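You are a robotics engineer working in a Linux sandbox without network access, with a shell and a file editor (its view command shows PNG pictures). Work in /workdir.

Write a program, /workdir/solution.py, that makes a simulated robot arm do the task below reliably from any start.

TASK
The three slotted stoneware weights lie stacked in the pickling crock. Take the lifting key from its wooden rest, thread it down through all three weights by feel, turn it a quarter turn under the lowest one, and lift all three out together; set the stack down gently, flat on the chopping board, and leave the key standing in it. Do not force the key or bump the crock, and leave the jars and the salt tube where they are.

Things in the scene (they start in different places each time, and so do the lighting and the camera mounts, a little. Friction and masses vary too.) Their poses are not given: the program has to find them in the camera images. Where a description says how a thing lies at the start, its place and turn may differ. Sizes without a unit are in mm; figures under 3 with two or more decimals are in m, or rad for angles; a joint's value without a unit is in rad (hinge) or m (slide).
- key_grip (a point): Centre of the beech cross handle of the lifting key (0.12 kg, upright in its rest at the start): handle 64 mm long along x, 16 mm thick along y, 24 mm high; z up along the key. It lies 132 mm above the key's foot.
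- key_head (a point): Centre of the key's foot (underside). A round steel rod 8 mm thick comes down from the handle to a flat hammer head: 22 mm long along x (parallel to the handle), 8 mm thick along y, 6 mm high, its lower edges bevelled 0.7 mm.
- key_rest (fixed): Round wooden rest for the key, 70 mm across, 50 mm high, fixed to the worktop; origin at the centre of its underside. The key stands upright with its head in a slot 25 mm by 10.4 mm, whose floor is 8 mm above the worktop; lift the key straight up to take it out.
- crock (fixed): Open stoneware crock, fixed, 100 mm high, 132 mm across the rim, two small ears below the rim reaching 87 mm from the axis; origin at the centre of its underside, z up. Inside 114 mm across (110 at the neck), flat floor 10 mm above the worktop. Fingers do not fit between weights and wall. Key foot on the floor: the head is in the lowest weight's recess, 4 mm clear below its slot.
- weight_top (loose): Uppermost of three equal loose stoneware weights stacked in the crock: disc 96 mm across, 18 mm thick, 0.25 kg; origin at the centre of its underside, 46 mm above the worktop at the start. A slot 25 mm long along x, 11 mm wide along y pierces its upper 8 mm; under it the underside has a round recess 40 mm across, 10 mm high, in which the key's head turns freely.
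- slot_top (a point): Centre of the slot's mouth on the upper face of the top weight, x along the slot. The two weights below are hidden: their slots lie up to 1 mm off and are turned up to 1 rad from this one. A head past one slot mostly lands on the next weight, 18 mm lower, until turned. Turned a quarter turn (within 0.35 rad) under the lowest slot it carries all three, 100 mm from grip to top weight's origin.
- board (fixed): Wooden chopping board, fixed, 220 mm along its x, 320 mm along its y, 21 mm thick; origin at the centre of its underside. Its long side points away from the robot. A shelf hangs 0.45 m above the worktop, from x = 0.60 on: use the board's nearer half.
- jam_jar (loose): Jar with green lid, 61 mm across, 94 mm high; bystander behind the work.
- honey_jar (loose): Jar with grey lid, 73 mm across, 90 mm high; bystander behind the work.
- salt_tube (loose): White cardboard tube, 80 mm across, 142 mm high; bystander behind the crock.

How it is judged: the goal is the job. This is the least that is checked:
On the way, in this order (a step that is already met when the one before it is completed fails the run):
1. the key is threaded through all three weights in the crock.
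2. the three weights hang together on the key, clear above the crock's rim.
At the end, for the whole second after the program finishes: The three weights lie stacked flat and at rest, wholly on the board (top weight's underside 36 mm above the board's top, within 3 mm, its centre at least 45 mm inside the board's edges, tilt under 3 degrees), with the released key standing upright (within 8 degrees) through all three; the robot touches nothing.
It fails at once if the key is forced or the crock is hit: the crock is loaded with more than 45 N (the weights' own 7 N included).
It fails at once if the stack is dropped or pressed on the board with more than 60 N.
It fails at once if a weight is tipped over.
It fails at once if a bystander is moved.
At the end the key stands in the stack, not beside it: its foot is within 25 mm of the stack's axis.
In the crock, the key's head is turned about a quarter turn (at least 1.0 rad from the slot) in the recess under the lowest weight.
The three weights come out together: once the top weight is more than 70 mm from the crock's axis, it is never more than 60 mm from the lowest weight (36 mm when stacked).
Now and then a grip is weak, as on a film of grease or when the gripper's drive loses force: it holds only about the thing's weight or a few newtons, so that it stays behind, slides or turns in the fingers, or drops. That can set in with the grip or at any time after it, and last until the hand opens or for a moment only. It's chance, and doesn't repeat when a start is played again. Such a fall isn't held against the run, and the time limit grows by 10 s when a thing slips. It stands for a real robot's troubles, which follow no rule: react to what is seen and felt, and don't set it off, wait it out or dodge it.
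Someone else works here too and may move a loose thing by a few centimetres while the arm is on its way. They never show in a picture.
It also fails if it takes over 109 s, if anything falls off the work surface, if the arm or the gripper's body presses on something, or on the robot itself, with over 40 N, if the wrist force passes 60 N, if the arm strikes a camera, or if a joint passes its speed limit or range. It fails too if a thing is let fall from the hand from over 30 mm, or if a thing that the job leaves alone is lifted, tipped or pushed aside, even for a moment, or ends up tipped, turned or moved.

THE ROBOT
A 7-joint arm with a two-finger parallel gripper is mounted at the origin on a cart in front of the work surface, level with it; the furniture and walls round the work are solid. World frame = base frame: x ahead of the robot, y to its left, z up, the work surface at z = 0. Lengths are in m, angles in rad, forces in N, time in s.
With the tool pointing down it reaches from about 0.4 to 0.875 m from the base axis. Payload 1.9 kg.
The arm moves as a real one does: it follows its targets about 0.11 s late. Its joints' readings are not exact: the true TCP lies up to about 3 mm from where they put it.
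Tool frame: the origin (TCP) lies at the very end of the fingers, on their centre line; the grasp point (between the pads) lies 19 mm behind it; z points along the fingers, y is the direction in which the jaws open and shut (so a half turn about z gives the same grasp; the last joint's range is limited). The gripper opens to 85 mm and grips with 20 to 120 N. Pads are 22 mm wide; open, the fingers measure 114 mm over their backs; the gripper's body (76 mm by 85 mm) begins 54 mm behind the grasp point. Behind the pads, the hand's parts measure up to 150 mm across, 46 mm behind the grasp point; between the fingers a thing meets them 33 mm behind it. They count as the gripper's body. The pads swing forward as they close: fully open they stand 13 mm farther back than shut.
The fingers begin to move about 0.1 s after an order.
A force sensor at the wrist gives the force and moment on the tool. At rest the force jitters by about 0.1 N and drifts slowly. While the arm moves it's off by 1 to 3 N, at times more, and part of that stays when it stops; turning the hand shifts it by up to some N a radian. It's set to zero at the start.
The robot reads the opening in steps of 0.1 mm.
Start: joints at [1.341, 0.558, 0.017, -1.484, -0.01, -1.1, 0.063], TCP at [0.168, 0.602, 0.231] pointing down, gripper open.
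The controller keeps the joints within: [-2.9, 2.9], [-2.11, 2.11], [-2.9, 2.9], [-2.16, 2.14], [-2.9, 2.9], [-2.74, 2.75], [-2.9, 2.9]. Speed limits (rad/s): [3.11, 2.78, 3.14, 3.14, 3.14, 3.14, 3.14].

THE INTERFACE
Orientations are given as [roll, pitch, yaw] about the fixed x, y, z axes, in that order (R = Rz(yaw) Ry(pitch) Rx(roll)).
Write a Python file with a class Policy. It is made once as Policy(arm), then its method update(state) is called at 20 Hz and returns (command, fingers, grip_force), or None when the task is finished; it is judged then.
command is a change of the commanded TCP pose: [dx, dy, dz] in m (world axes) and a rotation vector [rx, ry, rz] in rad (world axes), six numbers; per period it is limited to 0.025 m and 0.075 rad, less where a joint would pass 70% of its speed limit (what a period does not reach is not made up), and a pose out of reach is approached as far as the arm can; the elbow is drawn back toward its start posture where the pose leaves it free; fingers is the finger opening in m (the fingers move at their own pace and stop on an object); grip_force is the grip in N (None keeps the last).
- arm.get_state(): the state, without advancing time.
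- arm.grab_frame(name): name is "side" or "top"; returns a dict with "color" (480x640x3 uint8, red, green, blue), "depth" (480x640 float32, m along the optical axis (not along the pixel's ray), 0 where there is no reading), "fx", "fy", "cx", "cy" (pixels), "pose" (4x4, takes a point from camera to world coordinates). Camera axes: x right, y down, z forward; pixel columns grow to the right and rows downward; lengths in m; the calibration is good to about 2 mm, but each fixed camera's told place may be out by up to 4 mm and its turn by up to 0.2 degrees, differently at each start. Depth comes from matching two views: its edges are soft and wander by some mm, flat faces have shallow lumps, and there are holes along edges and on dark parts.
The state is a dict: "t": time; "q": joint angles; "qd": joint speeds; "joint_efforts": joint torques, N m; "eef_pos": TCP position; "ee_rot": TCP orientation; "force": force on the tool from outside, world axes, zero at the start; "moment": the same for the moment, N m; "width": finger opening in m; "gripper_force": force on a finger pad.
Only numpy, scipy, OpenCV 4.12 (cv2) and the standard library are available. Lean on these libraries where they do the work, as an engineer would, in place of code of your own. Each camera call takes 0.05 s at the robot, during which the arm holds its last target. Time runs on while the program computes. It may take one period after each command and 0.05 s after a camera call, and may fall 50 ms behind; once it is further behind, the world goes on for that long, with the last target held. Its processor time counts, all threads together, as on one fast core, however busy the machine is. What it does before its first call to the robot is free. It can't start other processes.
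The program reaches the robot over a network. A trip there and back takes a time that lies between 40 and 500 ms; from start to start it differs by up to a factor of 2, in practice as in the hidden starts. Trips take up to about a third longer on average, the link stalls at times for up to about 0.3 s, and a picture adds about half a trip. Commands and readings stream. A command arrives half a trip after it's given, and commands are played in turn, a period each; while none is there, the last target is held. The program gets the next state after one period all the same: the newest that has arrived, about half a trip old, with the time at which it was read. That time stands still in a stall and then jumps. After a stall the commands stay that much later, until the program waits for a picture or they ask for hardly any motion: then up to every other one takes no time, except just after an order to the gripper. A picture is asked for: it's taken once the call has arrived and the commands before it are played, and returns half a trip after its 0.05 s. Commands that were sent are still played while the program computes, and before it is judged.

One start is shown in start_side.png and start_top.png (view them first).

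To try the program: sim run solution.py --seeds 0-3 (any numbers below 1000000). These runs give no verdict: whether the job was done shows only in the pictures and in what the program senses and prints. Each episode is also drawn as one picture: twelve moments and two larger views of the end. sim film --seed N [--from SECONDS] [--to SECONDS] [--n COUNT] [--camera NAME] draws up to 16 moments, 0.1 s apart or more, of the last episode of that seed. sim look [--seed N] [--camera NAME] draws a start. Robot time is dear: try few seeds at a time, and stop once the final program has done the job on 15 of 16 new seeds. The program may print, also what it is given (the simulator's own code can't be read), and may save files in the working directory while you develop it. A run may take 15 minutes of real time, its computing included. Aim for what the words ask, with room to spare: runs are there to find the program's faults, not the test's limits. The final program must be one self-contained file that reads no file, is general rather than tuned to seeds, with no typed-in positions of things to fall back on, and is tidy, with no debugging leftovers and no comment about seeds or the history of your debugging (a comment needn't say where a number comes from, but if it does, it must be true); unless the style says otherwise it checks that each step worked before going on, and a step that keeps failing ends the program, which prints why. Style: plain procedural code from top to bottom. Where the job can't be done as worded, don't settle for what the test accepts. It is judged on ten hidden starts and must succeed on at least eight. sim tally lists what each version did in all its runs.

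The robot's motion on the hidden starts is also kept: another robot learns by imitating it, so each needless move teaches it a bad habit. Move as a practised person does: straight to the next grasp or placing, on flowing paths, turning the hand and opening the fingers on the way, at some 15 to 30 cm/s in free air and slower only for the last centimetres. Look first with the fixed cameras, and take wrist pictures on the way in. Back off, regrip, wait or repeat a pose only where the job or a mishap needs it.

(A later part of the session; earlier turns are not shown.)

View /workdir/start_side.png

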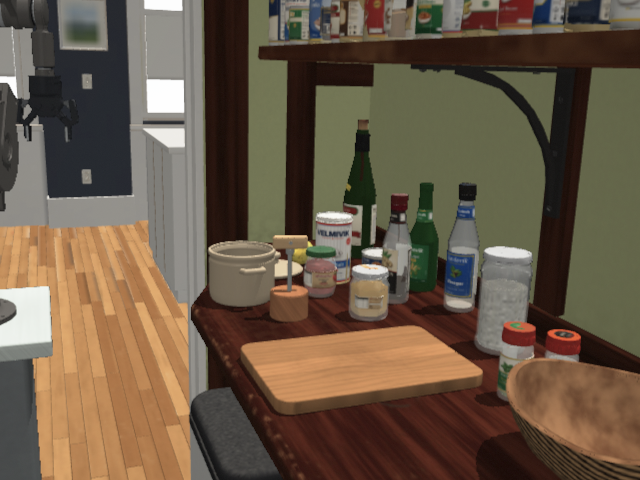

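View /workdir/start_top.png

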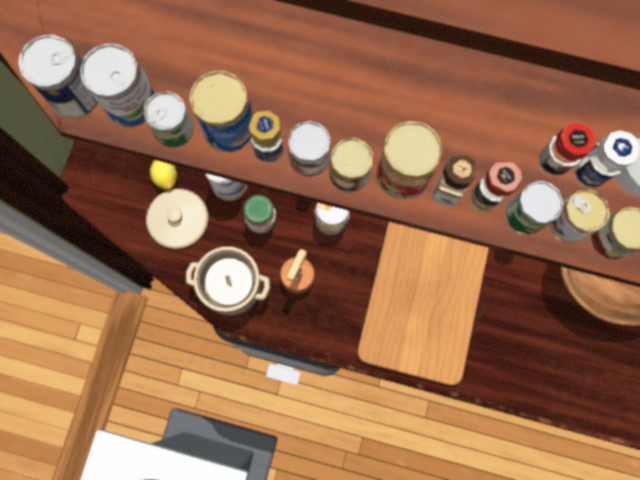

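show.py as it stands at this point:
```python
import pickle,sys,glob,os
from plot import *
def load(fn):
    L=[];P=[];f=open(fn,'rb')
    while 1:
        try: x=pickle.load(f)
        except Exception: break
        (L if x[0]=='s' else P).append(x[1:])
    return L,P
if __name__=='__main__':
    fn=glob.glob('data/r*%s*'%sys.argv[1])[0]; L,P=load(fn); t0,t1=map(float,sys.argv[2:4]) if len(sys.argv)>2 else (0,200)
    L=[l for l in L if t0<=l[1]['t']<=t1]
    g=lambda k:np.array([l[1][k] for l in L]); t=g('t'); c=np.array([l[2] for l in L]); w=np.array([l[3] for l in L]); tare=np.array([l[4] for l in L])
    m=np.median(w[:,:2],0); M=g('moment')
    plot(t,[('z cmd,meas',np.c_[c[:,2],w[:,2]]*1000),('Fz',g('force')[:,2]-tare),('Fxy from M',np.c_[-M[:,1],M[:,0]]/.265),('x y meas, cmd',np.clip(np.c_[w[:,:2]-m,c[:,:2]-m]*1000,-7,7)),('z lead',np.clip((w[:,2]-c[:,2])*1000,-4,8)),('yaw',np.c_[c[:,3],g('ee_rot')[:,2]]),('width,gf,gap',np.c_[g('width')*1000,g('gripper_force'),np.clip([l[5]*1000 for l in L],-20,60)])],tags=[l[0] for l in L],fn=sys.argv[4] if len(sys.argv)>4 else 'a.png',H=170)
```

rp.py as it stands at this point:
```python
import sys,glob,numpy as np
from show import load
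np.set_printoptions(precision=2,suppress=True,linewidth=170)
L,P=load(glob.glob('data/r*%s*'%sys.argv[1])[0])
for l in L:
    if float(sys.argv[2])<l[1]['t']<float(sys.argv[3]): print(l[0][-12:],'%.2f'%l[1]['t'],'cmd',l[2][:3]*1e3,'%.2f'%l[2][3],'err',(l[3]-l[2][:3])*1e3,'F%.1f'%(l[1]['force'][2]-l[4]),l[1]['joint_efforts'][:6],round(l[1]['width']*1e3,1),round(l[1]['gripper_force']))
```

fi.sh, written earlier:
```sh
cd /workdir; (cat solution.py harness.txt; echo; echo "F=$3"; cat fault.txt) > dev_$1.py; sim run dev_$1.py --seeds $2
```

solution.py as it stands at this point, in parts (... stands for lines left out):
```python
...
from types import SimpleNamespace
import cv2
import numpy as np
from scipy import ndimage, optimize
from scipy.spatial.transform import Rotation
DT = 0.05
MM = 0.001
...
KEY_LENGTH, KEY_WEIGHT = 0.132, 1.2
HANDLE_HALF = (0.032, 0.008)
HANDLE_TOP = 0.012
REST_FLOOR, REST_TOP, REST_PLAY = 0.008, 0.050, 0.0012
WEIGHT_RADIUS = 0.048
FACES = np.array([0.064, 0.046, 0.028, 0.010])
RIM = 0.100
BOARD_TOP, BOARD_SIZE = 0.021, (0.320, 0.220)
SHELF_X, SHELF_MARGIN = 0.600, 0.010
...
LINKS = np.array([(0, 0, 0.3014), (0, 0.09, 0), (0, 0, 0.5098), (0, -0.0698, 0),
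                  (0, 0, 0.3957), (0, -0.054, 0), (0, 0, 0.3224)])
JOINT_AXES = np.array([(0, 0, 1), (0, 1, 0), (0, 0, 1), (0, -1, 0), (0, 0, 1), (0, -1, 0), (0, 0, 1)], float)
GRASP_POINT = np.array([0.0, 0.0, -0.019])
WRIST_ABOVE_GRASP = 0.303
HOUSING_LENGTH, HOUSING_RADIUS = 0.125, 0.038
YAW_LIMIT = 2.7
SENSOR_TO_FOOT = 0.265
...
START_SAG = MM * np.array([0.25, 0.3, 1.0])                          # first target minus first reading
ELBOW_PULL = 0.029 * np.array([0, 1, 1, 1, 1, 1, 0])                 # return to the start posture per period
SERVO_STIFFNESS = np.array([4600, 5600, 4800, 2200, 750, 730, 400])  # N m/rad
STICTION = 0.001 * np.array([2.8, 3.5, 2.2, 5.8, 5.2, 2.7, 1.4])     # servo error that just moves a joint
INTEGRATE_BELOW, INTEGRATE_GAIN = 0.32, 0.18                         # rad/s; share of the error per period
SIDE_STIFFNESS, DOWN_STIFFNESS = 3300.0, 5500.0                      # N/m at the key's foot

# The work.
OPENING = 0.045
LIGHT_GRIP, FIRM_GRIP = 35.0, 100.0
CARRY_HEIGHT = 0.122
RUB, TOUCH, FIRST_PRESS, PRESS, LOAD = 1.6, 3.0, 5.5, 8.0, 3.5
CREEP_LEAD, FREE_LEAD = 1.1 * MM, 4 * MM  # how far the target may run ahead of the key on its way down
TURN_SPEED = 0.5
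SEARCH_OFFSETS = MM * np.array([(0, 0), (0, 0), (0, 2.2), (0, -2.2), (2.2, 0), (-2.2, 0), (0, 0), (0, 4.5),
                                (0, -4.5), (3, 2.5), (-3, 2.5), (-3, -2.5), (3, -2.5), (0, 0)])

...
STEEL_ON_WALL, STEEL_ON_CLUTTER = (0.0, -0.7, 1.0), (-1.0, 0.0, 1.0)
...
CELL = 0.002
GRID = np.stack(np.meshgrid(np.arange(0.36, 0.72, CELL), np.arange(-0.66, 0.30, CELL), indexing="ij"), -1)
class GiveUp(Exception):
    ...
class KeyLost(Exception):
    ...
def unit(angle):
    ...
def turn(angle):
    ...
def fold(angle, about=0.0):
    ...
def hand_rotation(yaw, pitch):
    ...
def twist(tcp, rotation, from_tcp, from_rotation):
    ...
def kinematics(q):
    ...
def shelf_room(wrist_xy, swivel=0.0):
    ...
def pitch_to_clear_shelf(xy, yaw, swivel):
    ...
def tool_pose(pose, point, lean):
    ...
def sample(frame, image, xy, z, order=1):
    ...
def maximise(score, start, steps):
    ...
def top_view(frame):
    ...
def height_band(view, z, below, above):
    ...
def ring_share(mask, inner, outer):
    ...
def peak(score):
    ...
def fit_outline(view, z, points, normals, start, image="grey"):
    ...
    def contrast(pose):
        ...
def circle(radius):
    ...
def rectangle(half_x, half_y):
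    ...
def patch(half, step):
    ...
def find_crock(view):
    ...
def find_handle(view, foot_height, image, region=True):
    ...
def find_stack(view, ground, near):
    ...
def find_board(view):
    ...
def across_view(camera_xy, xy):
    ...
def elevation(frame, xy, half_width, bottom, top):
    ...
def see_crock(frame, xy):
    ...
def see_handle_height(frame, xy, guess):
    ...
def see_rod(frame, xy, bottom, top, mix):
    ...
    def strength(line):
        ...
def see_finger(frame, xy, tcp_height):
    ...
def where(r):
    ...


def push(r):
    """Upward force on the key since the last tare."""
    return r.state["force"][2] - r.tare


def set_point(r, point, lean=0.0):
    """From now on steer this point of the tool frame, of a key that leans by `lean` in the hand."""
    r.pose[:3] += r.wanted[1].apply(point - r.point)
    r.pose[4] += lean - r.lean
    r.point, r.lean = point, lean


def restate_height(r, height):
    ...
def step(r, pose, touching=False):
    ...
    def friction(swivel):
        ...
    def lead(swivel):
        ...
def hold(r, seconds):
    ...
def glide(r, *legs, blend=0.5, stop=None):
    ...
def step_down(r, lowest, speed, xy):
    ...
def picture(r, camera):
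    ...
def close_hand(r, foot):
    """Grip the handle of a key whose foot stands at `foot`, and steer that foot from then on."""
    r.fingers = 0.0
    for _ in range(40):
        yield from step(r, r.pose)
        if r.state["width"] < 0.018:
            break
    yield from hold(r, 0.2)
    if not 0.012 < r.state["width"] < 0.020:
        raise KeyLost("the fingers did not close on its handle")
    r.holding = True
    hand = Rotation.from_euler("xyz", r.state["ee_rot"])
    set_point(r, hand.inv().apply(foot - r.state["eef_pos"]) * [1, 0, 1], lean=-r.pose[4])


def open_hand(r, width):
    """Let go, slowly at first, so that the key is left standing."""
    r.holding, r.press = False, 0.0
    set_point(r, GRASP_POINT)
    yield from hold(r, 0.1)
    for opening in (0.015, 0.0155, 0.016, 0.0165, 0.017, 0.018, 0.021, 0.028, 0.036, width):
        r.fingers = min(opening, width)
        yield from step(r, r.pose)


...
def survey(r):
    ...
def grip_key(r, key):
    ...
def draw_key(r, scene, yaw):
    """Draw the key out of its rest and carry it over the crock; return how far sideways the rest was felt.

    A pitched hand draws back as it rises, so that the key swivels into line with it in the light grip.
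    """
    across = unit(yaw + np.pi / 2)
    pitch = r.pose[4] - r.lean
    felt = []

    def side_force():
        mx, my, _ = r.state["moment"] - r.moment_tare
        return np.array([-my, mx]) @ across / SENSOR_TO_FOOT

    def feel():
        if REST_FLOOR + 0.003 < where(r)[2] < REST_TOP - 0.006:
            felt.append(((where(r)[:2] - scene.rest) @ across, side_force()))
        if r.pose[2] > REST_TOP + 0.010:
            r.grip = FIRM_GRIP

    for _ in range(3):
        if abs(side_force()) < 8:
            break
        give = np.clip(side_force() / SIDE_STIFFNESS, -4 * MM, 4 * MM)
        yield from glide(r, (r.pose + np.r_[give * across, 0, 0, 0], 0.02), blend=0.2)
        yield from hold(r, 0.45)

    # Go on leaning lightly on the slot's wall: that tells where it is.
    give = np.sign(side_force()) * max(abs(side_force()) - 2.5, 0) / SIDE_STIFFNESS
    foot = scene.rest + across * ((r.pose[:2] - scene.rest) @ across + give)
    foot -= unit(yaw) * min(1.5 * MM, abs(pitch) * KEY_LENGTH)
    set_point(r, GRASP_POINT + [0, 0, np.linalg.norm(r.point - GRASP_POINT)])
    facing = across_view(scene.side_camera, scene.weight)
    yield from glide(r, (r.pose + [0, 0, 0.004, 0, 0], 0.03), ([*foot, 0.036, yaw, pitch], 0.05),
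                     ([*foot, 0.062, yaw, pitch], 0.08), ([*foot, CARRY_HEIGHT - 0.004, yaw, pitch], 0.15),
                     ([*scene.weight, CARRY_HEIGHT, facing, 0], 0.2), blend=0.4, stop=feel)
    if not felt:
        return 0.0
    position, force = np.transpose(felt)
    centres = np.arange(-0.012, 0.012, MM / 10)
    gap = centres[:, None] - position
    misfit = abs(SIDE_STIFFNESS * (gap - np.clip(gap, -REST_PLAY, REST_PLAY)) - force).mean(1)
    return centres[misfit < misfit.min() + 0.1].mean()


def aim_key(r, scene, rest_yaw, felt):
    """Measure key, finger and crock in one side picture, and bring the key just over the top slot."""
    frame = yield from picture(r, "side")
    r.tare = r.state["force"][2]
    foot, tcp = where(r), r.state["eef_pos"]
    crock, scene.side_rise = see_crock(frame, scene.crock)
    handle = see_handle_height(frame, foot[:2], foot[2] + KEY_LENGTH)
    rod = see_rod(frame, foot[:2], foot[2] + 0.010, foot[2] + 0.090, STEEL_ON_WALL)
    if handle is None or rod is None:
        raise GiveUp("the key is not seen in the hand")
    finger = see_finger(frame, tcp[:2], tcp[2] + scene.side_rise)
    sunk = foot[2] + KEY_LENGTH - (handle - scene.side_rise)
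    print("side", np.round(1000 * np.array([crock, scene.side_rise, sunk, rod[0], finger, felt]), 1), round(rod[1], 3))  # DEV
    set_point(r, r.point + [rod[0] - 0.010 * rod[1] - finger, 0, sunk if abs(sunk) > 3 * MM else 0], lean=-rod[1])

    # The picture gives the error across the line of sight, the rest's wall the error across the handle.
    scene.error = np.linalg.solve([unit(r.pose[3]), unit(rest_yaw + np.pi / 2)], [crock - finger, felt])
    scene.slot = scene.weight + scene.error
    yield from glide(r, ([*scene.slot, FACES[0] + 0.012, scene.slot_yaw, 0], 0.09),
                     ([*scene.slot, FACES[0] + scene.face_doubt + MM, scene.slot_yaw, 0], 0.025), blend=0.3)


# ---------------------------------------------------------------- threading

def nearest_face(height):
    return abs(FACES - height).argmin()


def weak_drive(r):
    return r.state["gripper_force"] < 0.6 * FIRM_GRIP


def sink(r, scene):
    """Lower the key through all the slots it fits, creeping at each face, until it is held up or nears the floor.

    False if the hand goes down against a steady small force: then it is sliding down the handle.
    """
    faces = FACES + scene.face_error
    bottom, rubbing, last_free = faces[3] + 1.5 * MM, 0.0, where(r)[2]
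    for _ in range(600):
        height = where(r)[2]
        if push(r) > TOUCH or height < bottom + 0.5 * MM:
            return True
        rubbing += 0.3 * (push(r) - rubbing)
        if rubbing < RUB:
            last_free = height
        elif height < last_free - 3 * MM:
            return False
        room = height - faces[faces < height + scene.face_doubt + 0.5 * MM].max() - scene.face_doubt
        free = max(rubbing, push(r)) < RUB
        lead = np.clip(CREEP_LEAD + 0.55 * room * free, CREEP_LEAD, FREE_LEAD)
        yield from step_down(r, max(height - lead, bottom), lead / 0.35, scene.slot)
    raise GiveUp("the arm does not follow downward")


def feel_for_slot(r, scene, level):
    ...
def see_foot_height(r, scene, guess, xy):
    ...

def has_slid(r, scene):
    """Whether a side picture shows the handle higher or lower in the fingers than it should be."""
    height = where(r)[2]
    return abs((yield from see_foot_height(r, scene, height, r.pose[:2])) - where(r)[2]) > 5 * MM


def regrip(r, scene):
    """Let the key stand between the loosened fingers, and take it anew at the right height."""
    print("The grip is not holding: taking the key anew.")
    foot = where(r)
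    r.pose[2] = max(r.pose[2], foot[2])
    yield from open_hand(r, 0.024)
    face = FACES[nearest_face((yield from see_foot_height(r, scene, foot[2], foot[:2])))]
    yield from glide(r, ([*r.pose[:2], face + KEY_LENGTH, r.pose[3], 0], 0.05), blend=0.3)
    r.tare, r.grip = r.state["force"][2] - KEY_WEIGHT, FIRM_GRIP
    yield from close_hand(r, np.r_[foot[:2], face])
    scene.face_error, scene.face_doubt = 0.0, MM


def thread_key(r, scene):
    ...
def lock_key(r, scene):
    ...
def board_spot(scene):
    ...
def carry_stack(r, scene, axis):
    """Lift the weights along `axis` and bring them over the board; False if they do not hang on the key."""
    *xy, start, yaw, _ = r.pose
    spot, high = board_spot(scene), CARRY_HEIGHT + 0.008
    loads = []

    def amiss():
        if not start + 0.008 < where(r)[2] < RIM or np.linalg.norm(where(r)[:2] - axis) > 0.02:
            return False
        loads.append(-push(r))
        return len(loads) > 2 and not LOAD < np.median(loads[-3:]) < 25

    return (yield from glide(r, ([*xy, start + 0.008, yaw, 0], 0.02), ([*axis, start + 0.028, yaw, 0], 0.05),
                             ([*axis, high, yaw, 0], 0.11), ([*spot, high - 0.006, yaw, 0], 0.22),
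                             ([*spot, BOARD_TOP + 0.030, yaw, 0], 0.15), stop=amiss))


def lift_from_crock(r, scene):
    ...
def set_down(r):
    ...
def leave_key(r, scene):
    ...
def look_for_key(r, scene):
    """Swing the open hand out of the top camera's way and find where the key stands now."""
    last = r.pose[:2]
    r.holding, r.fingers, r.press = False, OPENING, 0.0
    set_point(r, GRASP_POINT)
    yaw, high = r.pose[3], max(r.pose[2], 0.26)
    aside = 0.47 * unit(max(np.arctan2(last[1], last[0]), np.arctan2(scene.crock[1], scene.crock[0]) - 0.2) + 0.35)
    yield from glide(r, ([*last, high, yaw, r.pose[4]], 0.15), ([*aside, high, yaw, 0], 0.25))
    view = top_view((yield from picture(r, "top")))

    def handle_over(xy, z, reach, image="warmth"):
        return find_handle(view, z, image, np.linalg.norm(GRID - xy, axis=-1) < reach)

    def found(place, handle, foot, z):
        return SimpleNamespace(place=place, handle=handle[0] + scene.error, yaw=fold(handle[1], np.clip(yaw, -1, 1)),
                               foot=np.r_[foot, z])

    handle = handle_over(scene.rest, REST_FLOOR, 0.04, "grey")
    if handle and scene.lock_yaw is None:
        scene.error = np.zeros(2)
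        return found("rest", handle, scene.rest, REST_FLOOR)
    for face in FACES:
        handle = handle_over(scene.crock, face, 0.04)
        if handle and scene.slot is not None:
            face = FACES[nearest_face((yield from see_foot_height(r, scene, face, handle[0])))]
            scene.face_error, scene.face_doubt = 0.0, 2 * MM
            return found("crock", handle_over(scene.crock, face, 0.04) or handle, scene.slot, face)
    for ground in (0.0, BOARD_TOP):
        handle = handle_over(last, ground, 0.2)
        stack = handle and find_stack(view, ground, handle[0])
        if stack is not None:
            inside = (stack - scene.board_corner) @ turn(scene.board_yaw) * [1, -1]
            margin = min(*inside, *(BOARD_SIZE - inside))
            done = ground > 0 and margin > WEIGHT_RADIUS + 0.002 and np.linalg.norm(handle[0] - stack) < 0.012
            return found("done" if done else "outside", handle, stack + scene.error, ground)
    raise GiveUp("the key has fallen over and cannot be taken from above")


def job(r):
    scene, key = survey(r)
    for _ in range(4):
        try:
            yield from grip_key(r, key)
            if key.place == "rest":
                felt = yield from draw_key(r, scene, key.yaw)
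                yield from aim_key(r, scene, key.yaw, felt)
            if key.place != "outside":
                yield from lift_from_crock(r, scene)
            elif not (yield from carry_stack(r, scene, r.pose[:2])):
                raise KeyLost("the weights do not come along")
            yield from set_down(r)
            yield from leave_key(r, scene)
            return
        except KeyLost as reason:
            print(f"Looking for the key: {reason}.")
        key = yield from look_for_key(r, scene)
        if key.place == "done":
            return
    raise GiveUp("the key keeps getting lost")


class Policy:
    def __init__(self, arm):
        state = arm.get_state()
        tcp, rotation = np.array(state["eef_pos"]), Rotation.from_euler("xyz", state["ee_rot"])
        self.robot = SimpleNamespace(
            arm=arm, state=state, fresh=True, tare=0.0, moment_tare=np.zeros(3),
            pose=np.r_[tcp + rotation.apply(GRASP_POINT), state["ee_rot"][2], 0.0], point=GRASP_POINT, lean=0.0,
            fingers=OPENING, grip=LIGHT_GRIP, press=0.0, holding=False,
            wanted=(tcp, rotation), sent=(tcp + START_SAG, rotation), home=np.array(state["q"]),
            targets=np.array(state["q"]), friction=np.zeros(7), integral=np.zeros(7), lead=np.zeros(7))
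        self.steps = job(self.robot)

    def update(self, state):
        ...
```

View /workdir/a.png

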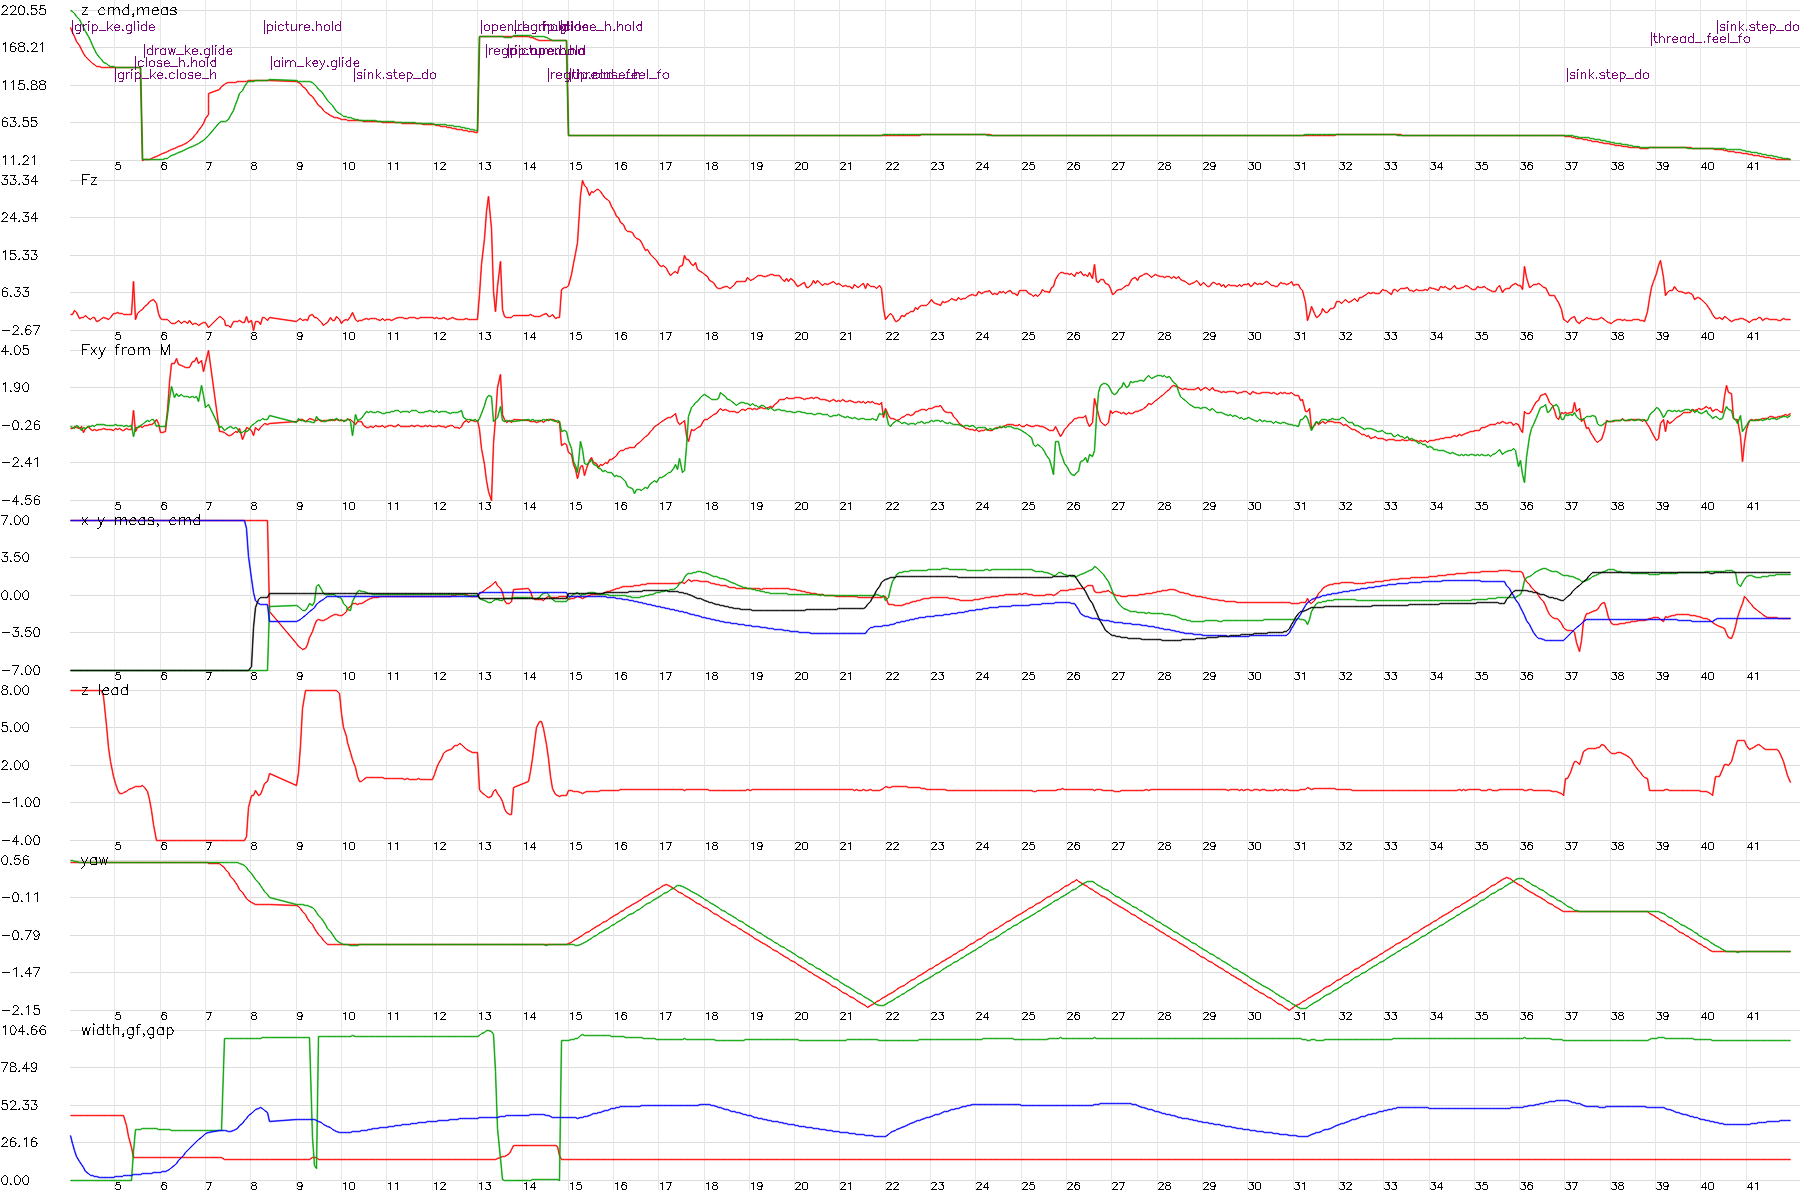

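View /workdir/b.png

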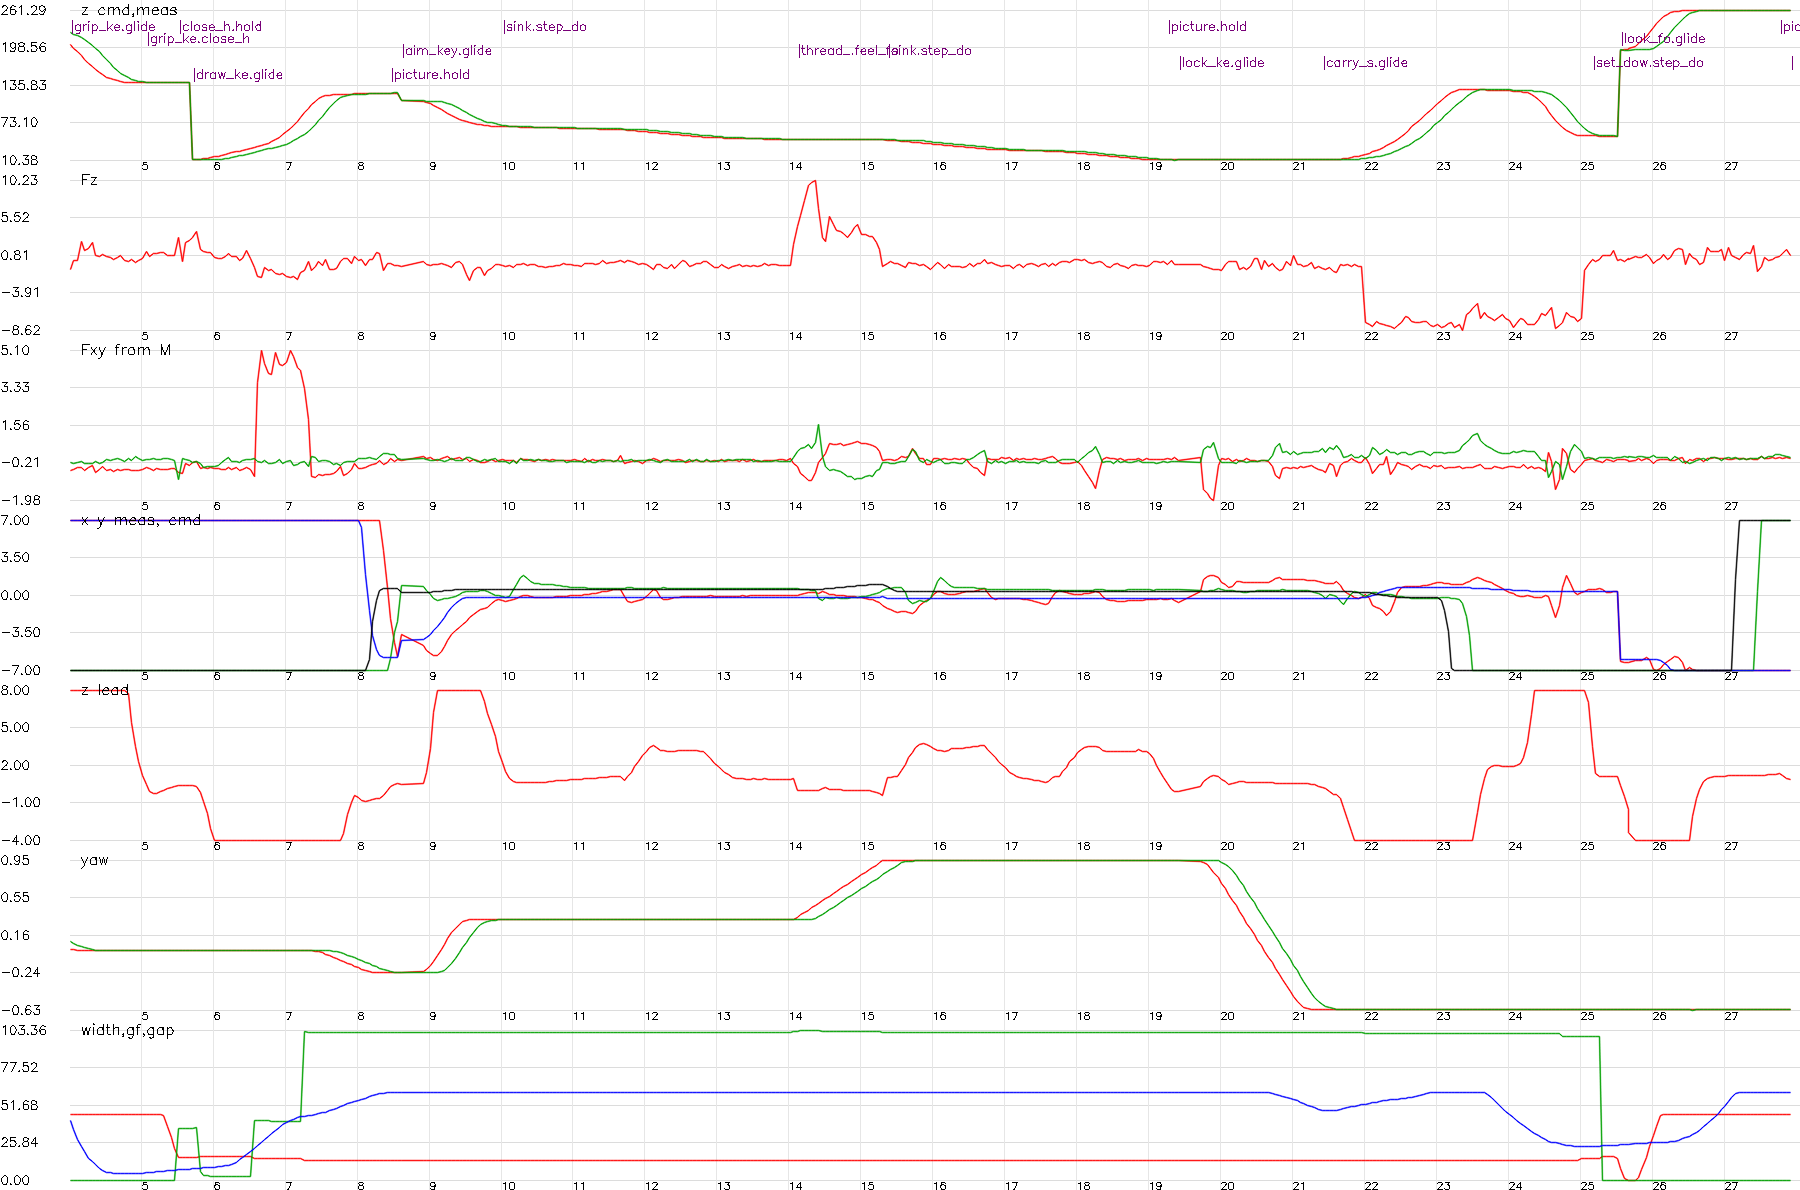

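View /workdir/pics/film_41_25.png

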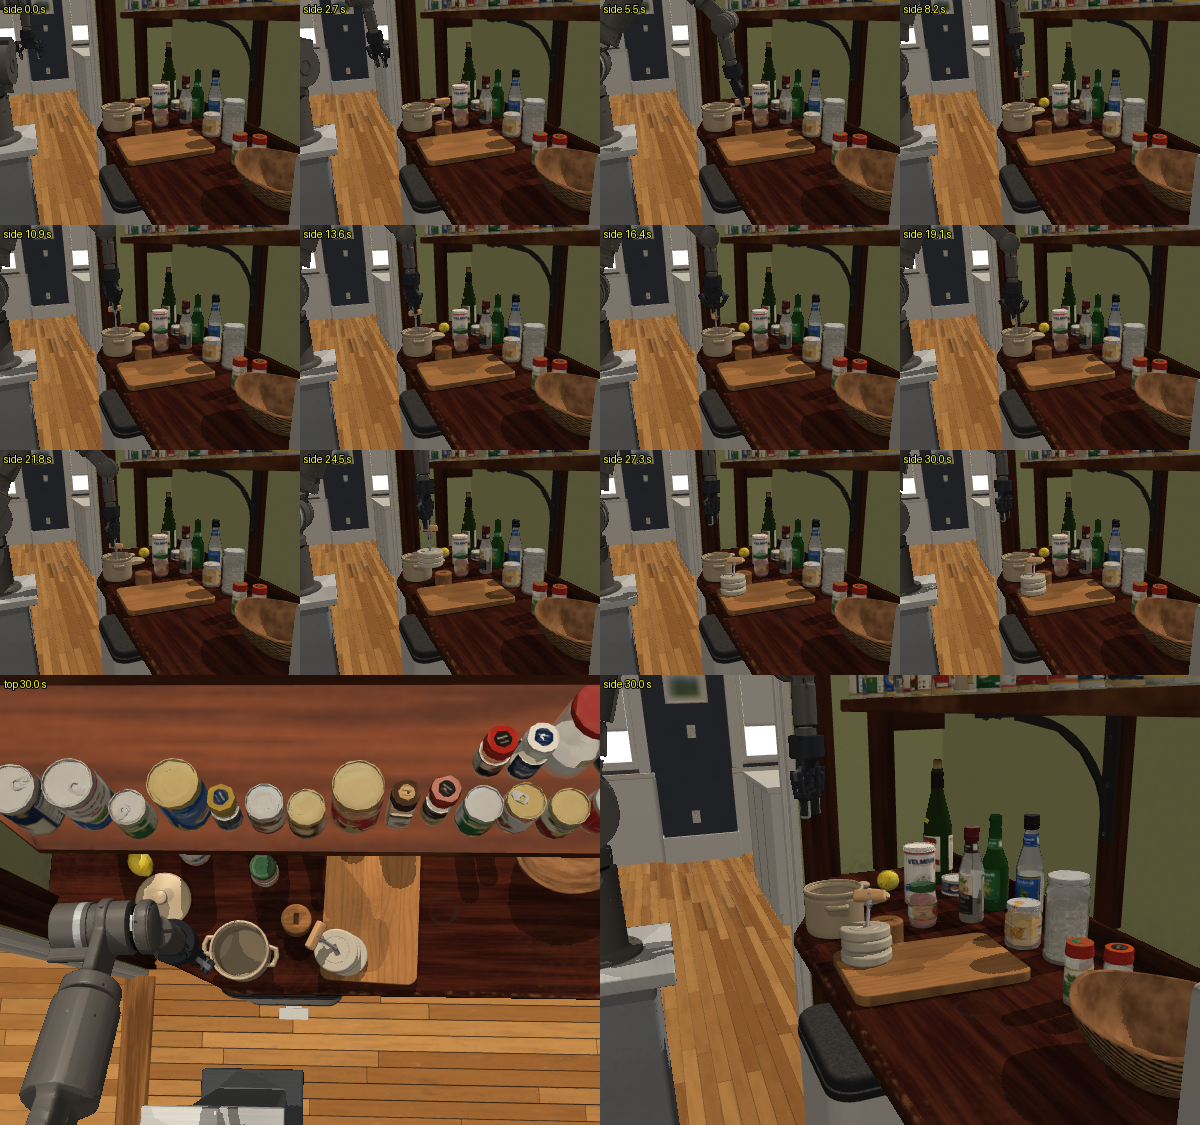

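```bash
cd /workdir && cat > t5.py <<'E'
from solution import *
from show import load
import sys
ims=[]
for n in sys.argv[1:]:
    L,P=load(f'data/r{n}.pkl'); f=[p for p in P if p[0]=='top'][-1][1]; view=top_view(f)
    last=[l for l in L if l[0].startswith('look')][0][2][:2]; print(n,last)
    for g in (0,BOARD_TOP):
        for im in ('warmth','grey'):
            h=find_handle(view,g,im,np.linalg.norm(GRID-last,axis=-1)<.2); print(g,im,h, h and find_stack(view,g,h[0]))
        z=g+KEY_LENGTH+HANDLE_TOP
        tall = height_band(view, z, 0.035, np.inf)
        score = ring_share(height_band(view, z, 0.030, 0.014), 0, 0.020)-ring_share(tall, 0.025, 0.040) - 3 * ring_share(tall, 0.040, 0.050)
        score*=np.linalg.norm(GRID-last,axis=-1)<.2
        top=g+.054; sc=ring_share(height_band(view, top, 0.009, 0.009), 0.020, 0.042)*(np.linalg.norm(GRID-last,axis=-1)<.2)
        print('  ',score.max(),GRID[peak(score)],sc.max(),GRID[peak(sc)])
    G=last+patch(.12,.0005)
    c=np.dstack([sample(view,np.float32(f['color'][...,k]),G,.165) for k in (2,1,0)]); h=sample(view,view['height'],G,.165,0)
    w=sample(view,view['warmth'],G,.165)
    ims.append(np.hstack([c,cv2.applyColorMap(np.uint8(np.clip(h*1400,0,255)),cv2.COLORMAP_JET),np.dstack([np.clip(w*2,0,255)]*3)]))
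cv2.imwrite('a.png',np.vstack(ims))
E
python3 t5.py 24075647 23879797; python3 rp.py 23956774 14.5 15.8
```

View /workdir/a.png

```text
24075647 [ 0.48472473 -0.30081119]
0 warmth (array([ 0.51676629, -0.22238541]), np.float64(-0.44514934456583277)) None
0 grey (array([ 0.51620374, -0.2222142 ]), np.float64(-0.4470582459766832)) None
   0.45139986 [ 0.51  -0.228] 0.3127341 [ 0.566 -0.182]
0.021 warmth None None
0.021 grey None None
   6.2406873e-16 [ 0.5   -0.158] 0.9625468 [ 0.49  -0.278]
23879797 [ 0.48237758 -0.37720451]
0 warmth None None
0 grey None None
   4.66984e-16 [ 0.602 -0.228] 0.70692885 [ 0.452 -0.286]
0.021 warmth None None
0.021 grey None None
   6.786683e-16 [ 0.574 -0.5  ] 0.30056182 [ 0.444 -0.26 ]
grip.close_h 14.52 cmd [510.12 -28.47 178.  ] -0.97 err [-0.45  0.5   3.64] F1.2 [-14.24 -16.15   7.07  -1.74  -0.17   1.93] 24.0 0
grip.close_h 14.56 cmd [510.12 -28.47 178.  ] -0.97 err [-0.37  0.39  2.53] F0.7 [-12.64 -18.94   6.18  -1.54   1.31   1.99] 24.0 0
grip.close_h 14.62 cmd [510.12 -28.47 178.  ] -0.97 err [-0.39  0.1   1.07] F0.5 [-11.85 -24.3    6.17  -1.43   2.55   2.  ] 24.0 0
grip.close_h 14.67 cmd [510.12 -28.47 178.  ] -0.97 err [-0.43 -0.15  0.15] F1.2 [-11.77 -26.91   6.51  -1.48   2.87   2.01] 24.0 0
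grip.close_h 14.72 cmd [510.12 -28.47 178.  ] -0.97 err [-0.46 -0.3  -0.36] F0.0 [-12.22 -27.56   6.71  -1.59   2.67   1.92] 24.0 0
grip.close_h 14.77 cmd [510.12 -28.47 178.  ] -0.97 err [-0.42 -0.34 -0.48] F0.2 [-12.98 -27.49   7.08  -1.49   2.19   2.05] 23.4 0
close_h.hold 14.82 cmd [510.12 -28.47 178.  ] -0.97 err [-0.37 -0.29 -0.49] F0.3 [-13.45 -32.18   7.25  -1.62   1.27   2.  ] 16.8 0
close_h.hold 14.86 cmd [510.12 -28.47 178.  ] -0.97 err [-0.3  -0.29 -0.42] F6.9 [-13.58 -37.35   7.73  -1.7    0.09   1.89] 14.6 97
close_h.hold 14.92 cmd [510.12 -28.47 178.  ] -0.97 err [-0.32 -0.29 -0.44] F7.5 [-14.43 -46.39   8.52  -1.79  -1.79   1.96] 14.6 97
close_h.hold 14.97 cmd [510.12 -28.47 178.  ] -0.97 err [-0.31 -0.28 -0.44] F7.4 [-16.16 -57.52   9.91  -2.14  -2.95   2.03] 14.6 97
ead_.feel_fo 15.02 cmd [509.79 -27.99  46.  ] -0.95 err [-0.33 -0.46  0.  ] F8.0 [-15.56 -62.65   9.86  -2.75  -3.2    2.11] 14.6 97
ead_.feel_fo 15.07 cmd [509.79 -27.99  45.98] -0.92 err [-0.22 -0.25 -0.05] F10.6 [-13.82 -60.14   9.08  -3.33  -3.41   2.1 ] 14.6 98
ead_.feel_fo 15.12 cmd [509.79 -27.99  45.94] -0.90 err [-0.16 -0.1  -0.09] F13.3 [-13.16 -57.21   9.27  -4.05  -3.54   2.21] 14.6 98
ead_.feel_fo 15.17 cmd [509.79 -27.99  45.9 ] -0.87 err [-0.07 -0.   -0.1 ] F15.6 [-12.91 -55.25   9.66  -4.61  -3.72   2.23] 14.6 99
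ead_.feel_fo 15.22 cmd [509.79 -27.99  45.85] -0.85 err [ 0.    0.1  -0.12] F18.4 [-17.66 -55.49  13.48  -7.27  -4.42   2.57] 14.6 99
ead_.feel_fo 15.27 cmd [509.79 -27.99  45.76] -0.82 err [-0.11 -0.18 -0.22] F29.7 [-18.67 -57.37  15.01  -8.07  -3.6    3.  ] 14.6 101
ead_.feel_fo 15.32 cmd [509.79 -27.99  45.65] -0.80 err [-0.24 -0.17 -0.26] F33.3 [-16.67 -54.    13.56  -9.35  -3.51   3.5 ] 14.6 101
ead_.feel_fo 15.37 cmd [509.79 -27.99  45.56] -0.77 err [-0.11 -0.1  -0.2 ] F32.0 [-15.06 -50.83  12.42  -8.68  -3.22   3.32] 14.6 101
ead_.feel_fo 15.41 cmd [509.79 -27.99  45.5 ] -0.75 err [-0.05 -0.03 -0.15] F31.5 [-14.35 -49.38  12.03  -8.22  -3.32   3.08] 14.6 101
ead_.feel_fo 15.47 cmd [509.79 -27.99  45.45] -0.72 err [ 0.06  0.03 -0.11] F29.7 [-14.21 -48.86  11.91  -8.1   -3.35   2.95] 14.6 101
ead_.feel_fo 15.52 cmd [509.79 -27.99  45.41] -0.70 err [ 0.15  0.06 -0.09] F30.5 [-14.1  -48.72  11.78  -8.26  -3.32   2.92] 14.6 101
ead_.feel_fo 15.57 cmd [509.78 -27.99  45.37] -0.67 err [ 0.2   0.05 -0.1 ] F30.3 [-14.13 -48.74  11.7   -8.42  -3.29   2.94] 14.6 101
ead_.feel_fo 15.62 cmd [509.77 -27.99  45.32] -0.65 err [ 0.15 -0.02 -0.11] F31.0 [-14.04 -48.83  12.03  -8.46  -3.31   3.09] 14.6 101
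ead_.feel_fo 15.67 cmd [509.77 -27.99  45.28] -0.62 err [ 0.18 -0.09 -0.09] F31.1 [-14.02 -48.91  12.1   -8.38  -3.24   3.11] 14.6 101
ead_.feel_fo 15.71 cmd [509.76 -27.98  45.25] -0.60 err [ 0.24 -0.13 -0.07] F30.7 [-13.99 -49.04  12.19  -8.22  -3.28   3.06] 14.6 101
ead_.feel_fo 15.77 cmd [509.75 -27.98  45.23] -0.57 err [ 0.31 -0.16 -0.06] F29.9 [-13.87 -49.23  12.17  -8.05  -3.28   3.  ] 14.6 101
[ WARN:0@1.162] global loadsave.cpp:1063 imwrite_ Unsupported depth image for selected encoder is fallbacked to CV_8U.
```

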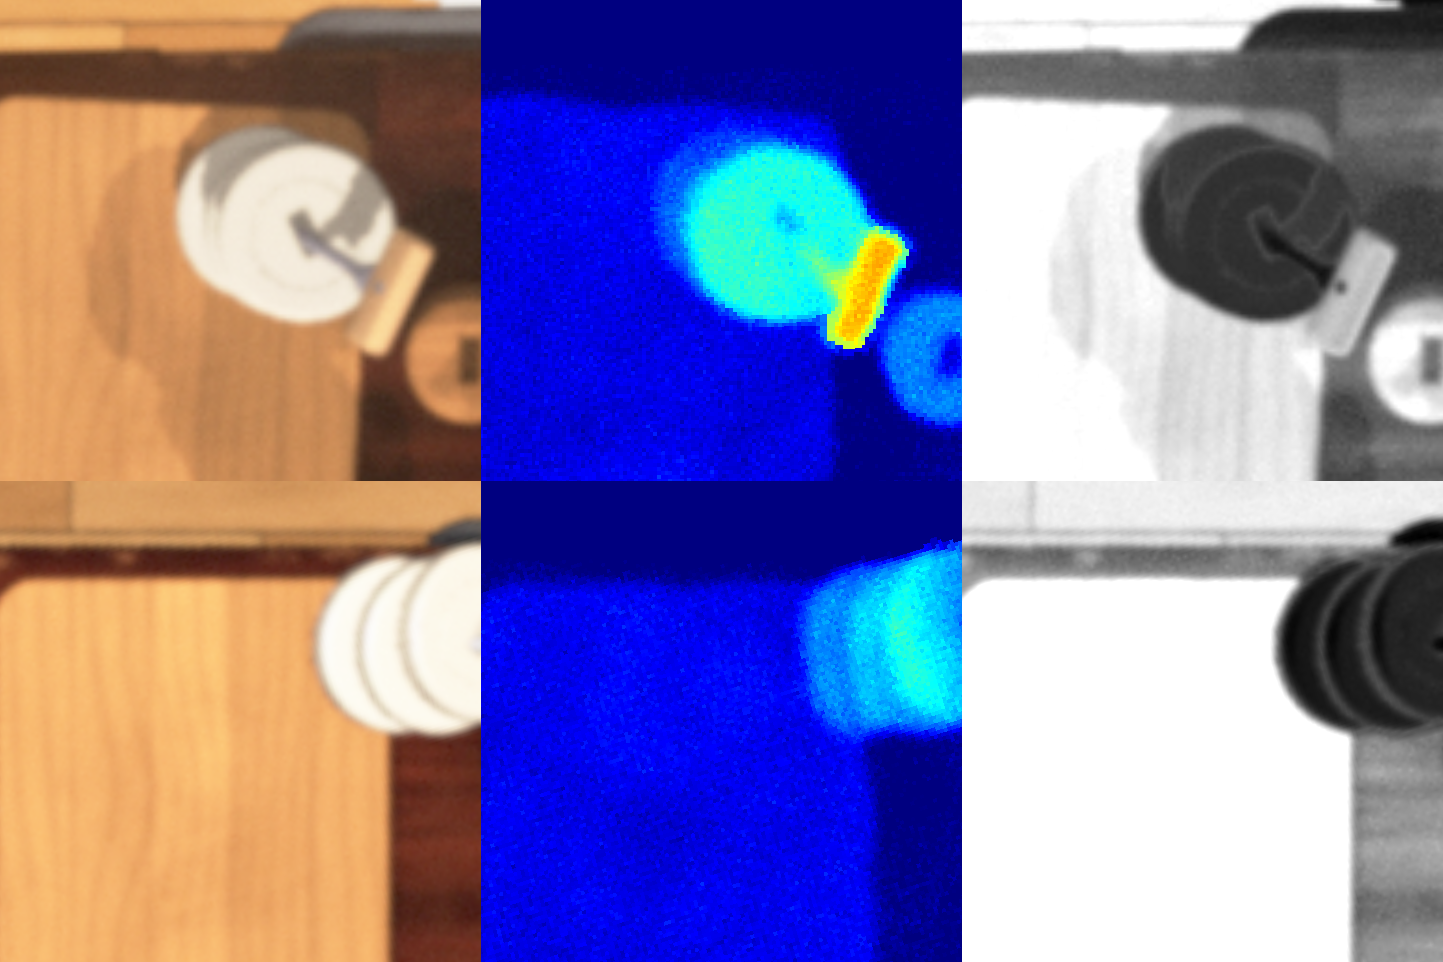

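```bash
cd /workdir && python3 - <<'E'
from show import load
import glob,os,numpy as np
n=0
for fn in sorted(glob.glob('data/r[0-9]*'),key=os.path.getmtime):
    try: L,P=load(fn)
    except Exception as e: continue
    if not L: continue
    t=np.array([l[1]['t'] for l in L]); g=np.array([l[1]['gripper_force'] for l in L]); w=np.array([l[1]['width'] for l in L])
    if g.max()<20: continue
    n+=1; t0=t[np.argmax(g>20)]
    tags=[l[0] for l in L]
    low=(t>t0)&((g<28)|((g<60)&(np.maximum.accumulate(g)>90)))&np.array([not any(k in x for k in('open','leave','look','regrip','grip_ke')) for x in tags])&(w<.02)
    print(fn,round(t[-1]-t0,1), '' if not low.any() else (np.round(t[low][[0,-1]]-t0,2),low.sum(),np.round(g[low][:12])))
print(n)
E
```

```text
data/r21302636.pkl 43.3 (array([41.96, 42.1 ]), np.int64(4), array([11.,  0.,  0.,  0.]))
data/r21302595.pkl 41.9 (array([40.52, 40.67]), np.int64(4), array([5., 0., 0., 0.]))
data/r22346878.pkl 26.4 
data/r22346892.pkl 25.8 
data/r22346952.pkl 27.7 
data/r22346838.pkl 38.5 
data/r22668394.pkl 26.8 
data/r22668452.pkl 24.3 
data/r22668451.pkl 26.2 
data/r22669196.pkl 24.2 
data/r22756926.pkl 25.3 
data/r22756778.pkl 24.4 
data/r22756653.pkl 25.8 
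data/r22811299.pkl 10.9 
data/r22812847.pkl 23.4 
data/r22810567.pkl 25.4 
data/r22756760.pkl 68.8 
data/r22852172.pkl 25.0 
data/r23262326.pkl 23.9 
data/r23262200.pkl 25.4 
data/r23262238.pkl 26.8 
data/r23581770.pkl 26.8 
data/r23582028.pkl 26.5 
data/r23668151.pkl 31.7 (array([1.6 , 8.74]), np.int64(40), array([ 0.,  0.,  0.,  0.,  0.,  0.,  5., 34., 34., 34., 34., 33.]))
data/r23761221.pkl 34.5 (array([11.4 , 11.45]), np.int64(2), array([0., 0.]))
data/r23828241.pkl 31.7 (array([ 2.3 , 22.52]), np.int64(10), array([30., 10.,  0.,  0.,  0.,  0.,  0.,  0.,  0., 12.]))
data/r23879797.pkl 25.5 (array([22.58, 22.78]), np.int64(5), array([0., 0., 0., 0., 0.]))
data/r23956774.pkl 51.9 (array([ 3.94, 42.88]), np.int64(14), array([30., 10.,  8.,  0.,  0.,  0.,  0.,  1.,  0.,  0., 11.,  0.]))
data/r24023955.pkl 32.9 (array([19.02, 19.42]), np.int64(9), array([0., 0., 0., 0., 0., 0., 0., 0., 0.]))
data/r24075647.pkl 22.4 (array([ 0.3, 20. ]), np.int64(20), array([6., 3., 3., 3., 3., 3., 2., 2., 2., 2., 2., 3.]))
30
```

```bash
cd /workdir && cp solution.py sol_v5.py && python3 - <<'E'
s=open('solution.py').read()
def rep(a,b):
    global s
    assert s.count(a)==1,(a,s.count(a))
    s=s.replace(a,b)
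rep("CARRY_HEIGHT = 0.122","CARRY_HEIGHT = 0.130")
rep("([*foot, CARRY_HEIGHT - 0.004, yaw, pitch], 0.15)","([*foot, CARRY_HEIGHT, yaw, pitch], 0.15)")
rep("    spot, high = board_spot(scene), CARRY_HEIGHT + 0.008\n    loads = []\n","    spot, loads = board_spot(scene), []\n")
rep("""([*axis, high, yaw, 0], 0.11), ([*spot, high - 0.006, yaw, 0], 0.22),""","""([*axis, CARRY_HEIGHT, yaw, 0], 0.11), ([*spot, CARRY_HEIGHT - 0.006, yaw, 0], 0.22),""")
rep('''def weak_drive(r):
    return r.state["gripper_force"] < 0.6 * FIRM_GRIP


''','')
rep('''def set_point(r,''','''def weak_drive(r):
    return r.state["gripper_force"] < 0.6 * FIRM_GRIP


def grip_is_back(r):
    """Whether the drive's force has just returned after a lapse, in which the key may have slid."""
    was_weak, r.weak = r.weak, weak_drive(r)
    return was_weak and not r.weak


def set_point(r,''')
rep("    r.holding = True\n","    r.holding, r.weak = True, False\n")
rep("press=0.0, holding=False,","press=0.0, holding=False, weak=False,")
a=s.index("def aim_key"); b=s.index("# ---------------------------------------------------------------- threading")
s=s[:a]+'''def measure_key(r, scene, rest_yaw, felt):
    """Measure key, finger and crock in one side picture: where the foot is in the hand, and where the slot is."""
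    frame = yield from picture(r, "side")
    r.tare = r.state["force"][2]
    foot, tcp = where(r), r.state["eef_pos"]
    crock, scene.side_rise = see_crock(frame, scene.crock)
    handle = see_handle_height(frame, foot[:2], foot[2] + KEY_LENGTH)
    rod = see_rod(frame, foot[:2], foot[2] + 0.010, foot[2] + 0.090, STEEL_ON_WALL)
    if handle is None or rod is None:
        raise GiveUp("the key is not seen in the hand")
    finger = see_finger(frame, tcp[:2], tcp[2] + scene.side_rise)
    sunk = foot[2] + KEY_LENGTH - (handle - scene.side_rise)
    print("side", np.round(1000 * np.array([crock, scene.side_rise, sunk, rod[0], finger, felt]), 1), round(rod[1], 3))  # DEV
    set_point(r, r.point + [rod[0] - 0.010 * rod[1] - finger, 0, sunk if abs(sunk) > 3 * MM else 0], r.lean - rod[1])

    # The picture gives the error across the line of sight, the rest's wall the error across the handle.
    scene.error = np.linalg.solve([unit(r.pose[3]), unit(rest_yaw + np.pi / 2)], [crock - finger, felt])
    scene.slot = scene.weight + scene.error


def aim_key(r, scene, rest_yaw, felt):
    """Bring the key just over the top slot; measure it anew if the grip lapses on the way."""
    in_view = r.pose.copy()
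    for _ in range(3):
        yield from measure_key(r, scene, rest_yaw, felt)
        legs = (([*scene.slot, FACES[0] + 0.012, scene.slot_yaw, 0], 0.09),
                ([*scene.slot, FACES[0] + scene.face_doubt + MM, scene.slot_yaw, 0], 0.025))
        if (yield from glide(r, *legs, blend=0.3, stop=lambda: grip_is_back(r))):
            return
        print("The grip lapsed: measuring the key anew.")
        yield from glide(r, (r.pose + [0, 0, 0.020, 0, 0], 0.12), (in_view, 0.12), blend=0.3)
    raise GiveUp("the grip keeps lapsing")


'''+s[b:]
rep('''    faces = FACES + scene.face_error
    bottom, rubbing, last_free = faces[3] + 1.5 * MM, 0.0, where(r)[2]
    for _ in range(600):
        height = where(r)[2]
''','''    rubbing, last_free = 0.0, where(r)[2]
    for _ in range(600):
        if grip_is_back(r):
            yield from allow_for_slide(r, scene)
            last_free = where(r)[2]
        height, faces = where(r)[2], FACES + scene.face_error
        bottom = faces[3] + 1.5 * MM
''')
rep("free = max(rubbing, push(r)) < RUB\n","free = max(rubbing, push(r)) < RUB and not r.weak\n")
rep('''def regrip(r, scene):''','''def allow_for_slide(r, scene):
    """Halt, and steer the foot at the height that a side picture gives for it."""
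    r.pose[2] = where(r)[2]
    seen = yield from see_foot_height(r, scene, r.pose[2], r.pose[:2])
    set_point(r, r.point + [0, 0, where(r)[2] - seen], r.lean)
    scene.face_error, scene.face_doubt = 0.0, 3 * MM


def regrip(r, scene):''')
rep('''    yield from close_hand(r, np.r_[foot[:2], face])
''','''    yield from close_hand(r, np.r_[foot[:2], face])
    yield from ease_off(r)
''')
rep('''def open_hand(r, width):''','''def ease_off(r):
    """Raise a key that has just been gripped off the face it stands on."""
    yield from glide(r, (r.pose + [0, 0, 2.5 * MM, 0, 0], 0.02), blend=0.2)
    yield from hold(r, 0.5)


def open_hand(r, width):''')
rep('''            if key.place != "outside":''','''            elif key.place == "crock":
                yield from ease_off(r)
            if key.place != "outside":''')
rep('raise GiveUp("the key has fallen over and cannot be taken from above")','raise GiveUp("the key is not seen upright anywhere, so it cannot be taken from above")')
open('solution.py','w').write(s)
E
sed -i "s/if int(st\['t'\]\*20)%20==0/if 0/" fault.txt
bash fi.sh h 26 "dict(phase='aim_key',when=lambda r:r.pose[2]<.10,dur=.12,width=.0161,grease=False,out=1)"
bash fi.sh i 27 "dict(phase='sink',when=lambda r:r.pose[2]<.061,dur=.15,width=.0161,grease=False,out=1)"
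bash fi.sh j 28 "dict(phase='feel_for_slot',when=lambda r:True,dur=60,width=.016,grease=False,out=1)"
```

```text
seed 26: ran (72.61 s, 0.28 s of it while the program computed)
  peaks (forces smoothed over 0.04 s; joint_speed as a share of its limit): {'wrist_N': 14.01, 'joint_speed': 0.45}
  printed:
    /workdir/data/r24254538.pkl
    side [-0.  -2.6  0.4 -6.2 -5.  -3. ] 0.01
    FAULT on 9.225
    FAULT off 9.375
    The grip lapsed: measuring the key anew.
    side [-0.  -2.6  3.4 -5.  -5.  -3. ] -0.0
    through 0 32.7 tries 12 [-1.8 -3.8] -0.19 0.0
    through 1 54.7 tries 4 [ 1.7 -0.3] 0.26 0.0
    through 2 59.0 tries 0 [0.1 0.2] -0.57 0.1
    foot seen -0.1 yaw -0.57
    end [-0.00350218  0.00013343]
seed 26 drawn, picture: /workdir/pics/film_42_26.png
1 run
seed 27: ran (51.23 s, 0.17 s of it while the program computed)
  peaks (forces smoothed over 0.04 s; joint_speed as a share of its limit): {'wrist_N': 12.59, 'joint_speed': 0.32}
  printed:
    /workdir/data/r24334227.pkl
    side [-2.   1.2  0.7 -2.5 -0.  -0.1] 0.001
    through 0 12.0 tries 1 [0.4 1. ] -0.79 0.1
    FAULT on 12.0833
    FAULT off 12.2417
    foot seen -11.9 yaw -0.79
    The grip is not holding: taking the key anew.
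    foot seen 3.1 yaw -0.79
    through 1 24.0 tries 1 [-0.2  0.1] 0.01 0.0
    through 2 38.3 tries 2 [0.1 1.9] -1.44 0.4
    foot seen -0.5 yaw -1.44
    end [-4.55989838e-05  1.35969830e-02]
seed 27 drawn, picture: /workdir/pics/film_43_27.png
1 run
seed 28: stopped at 31.07 s: the arm or the gripper's body pressed on something with over 40 N (arm wrist1 on right_shelves_c0) (31.07 s, 0.41 s of it while the program computed)
  peaks (forces smoothed over 0.04 s; joint_speed as a share of its limit): {'wrist_N': 15.7, 'joint_speed': 0.32}
  printed:
    /workdir/data/r24397929.pkl
    side [-0.  -3.4 -0.4  0.  -4.  -2.2] 0.0
    FAULT on 14.0
    The grip is not holding: taking the key anew.
    FAULT off 14.6
    foot seen -22.9 yaw 0.43
    Looking for the key: the fingers did not close on its handle.
    foot seen -20.3 yaw 0.43
    foot seen 16.6 yaw 0.82
    The grip is not holding: taking the key anew.
    foot seen 14.1 yaw 0.82
seed 28 drawn, picture: /workdir/pics/film_44_28.png
1 run
```

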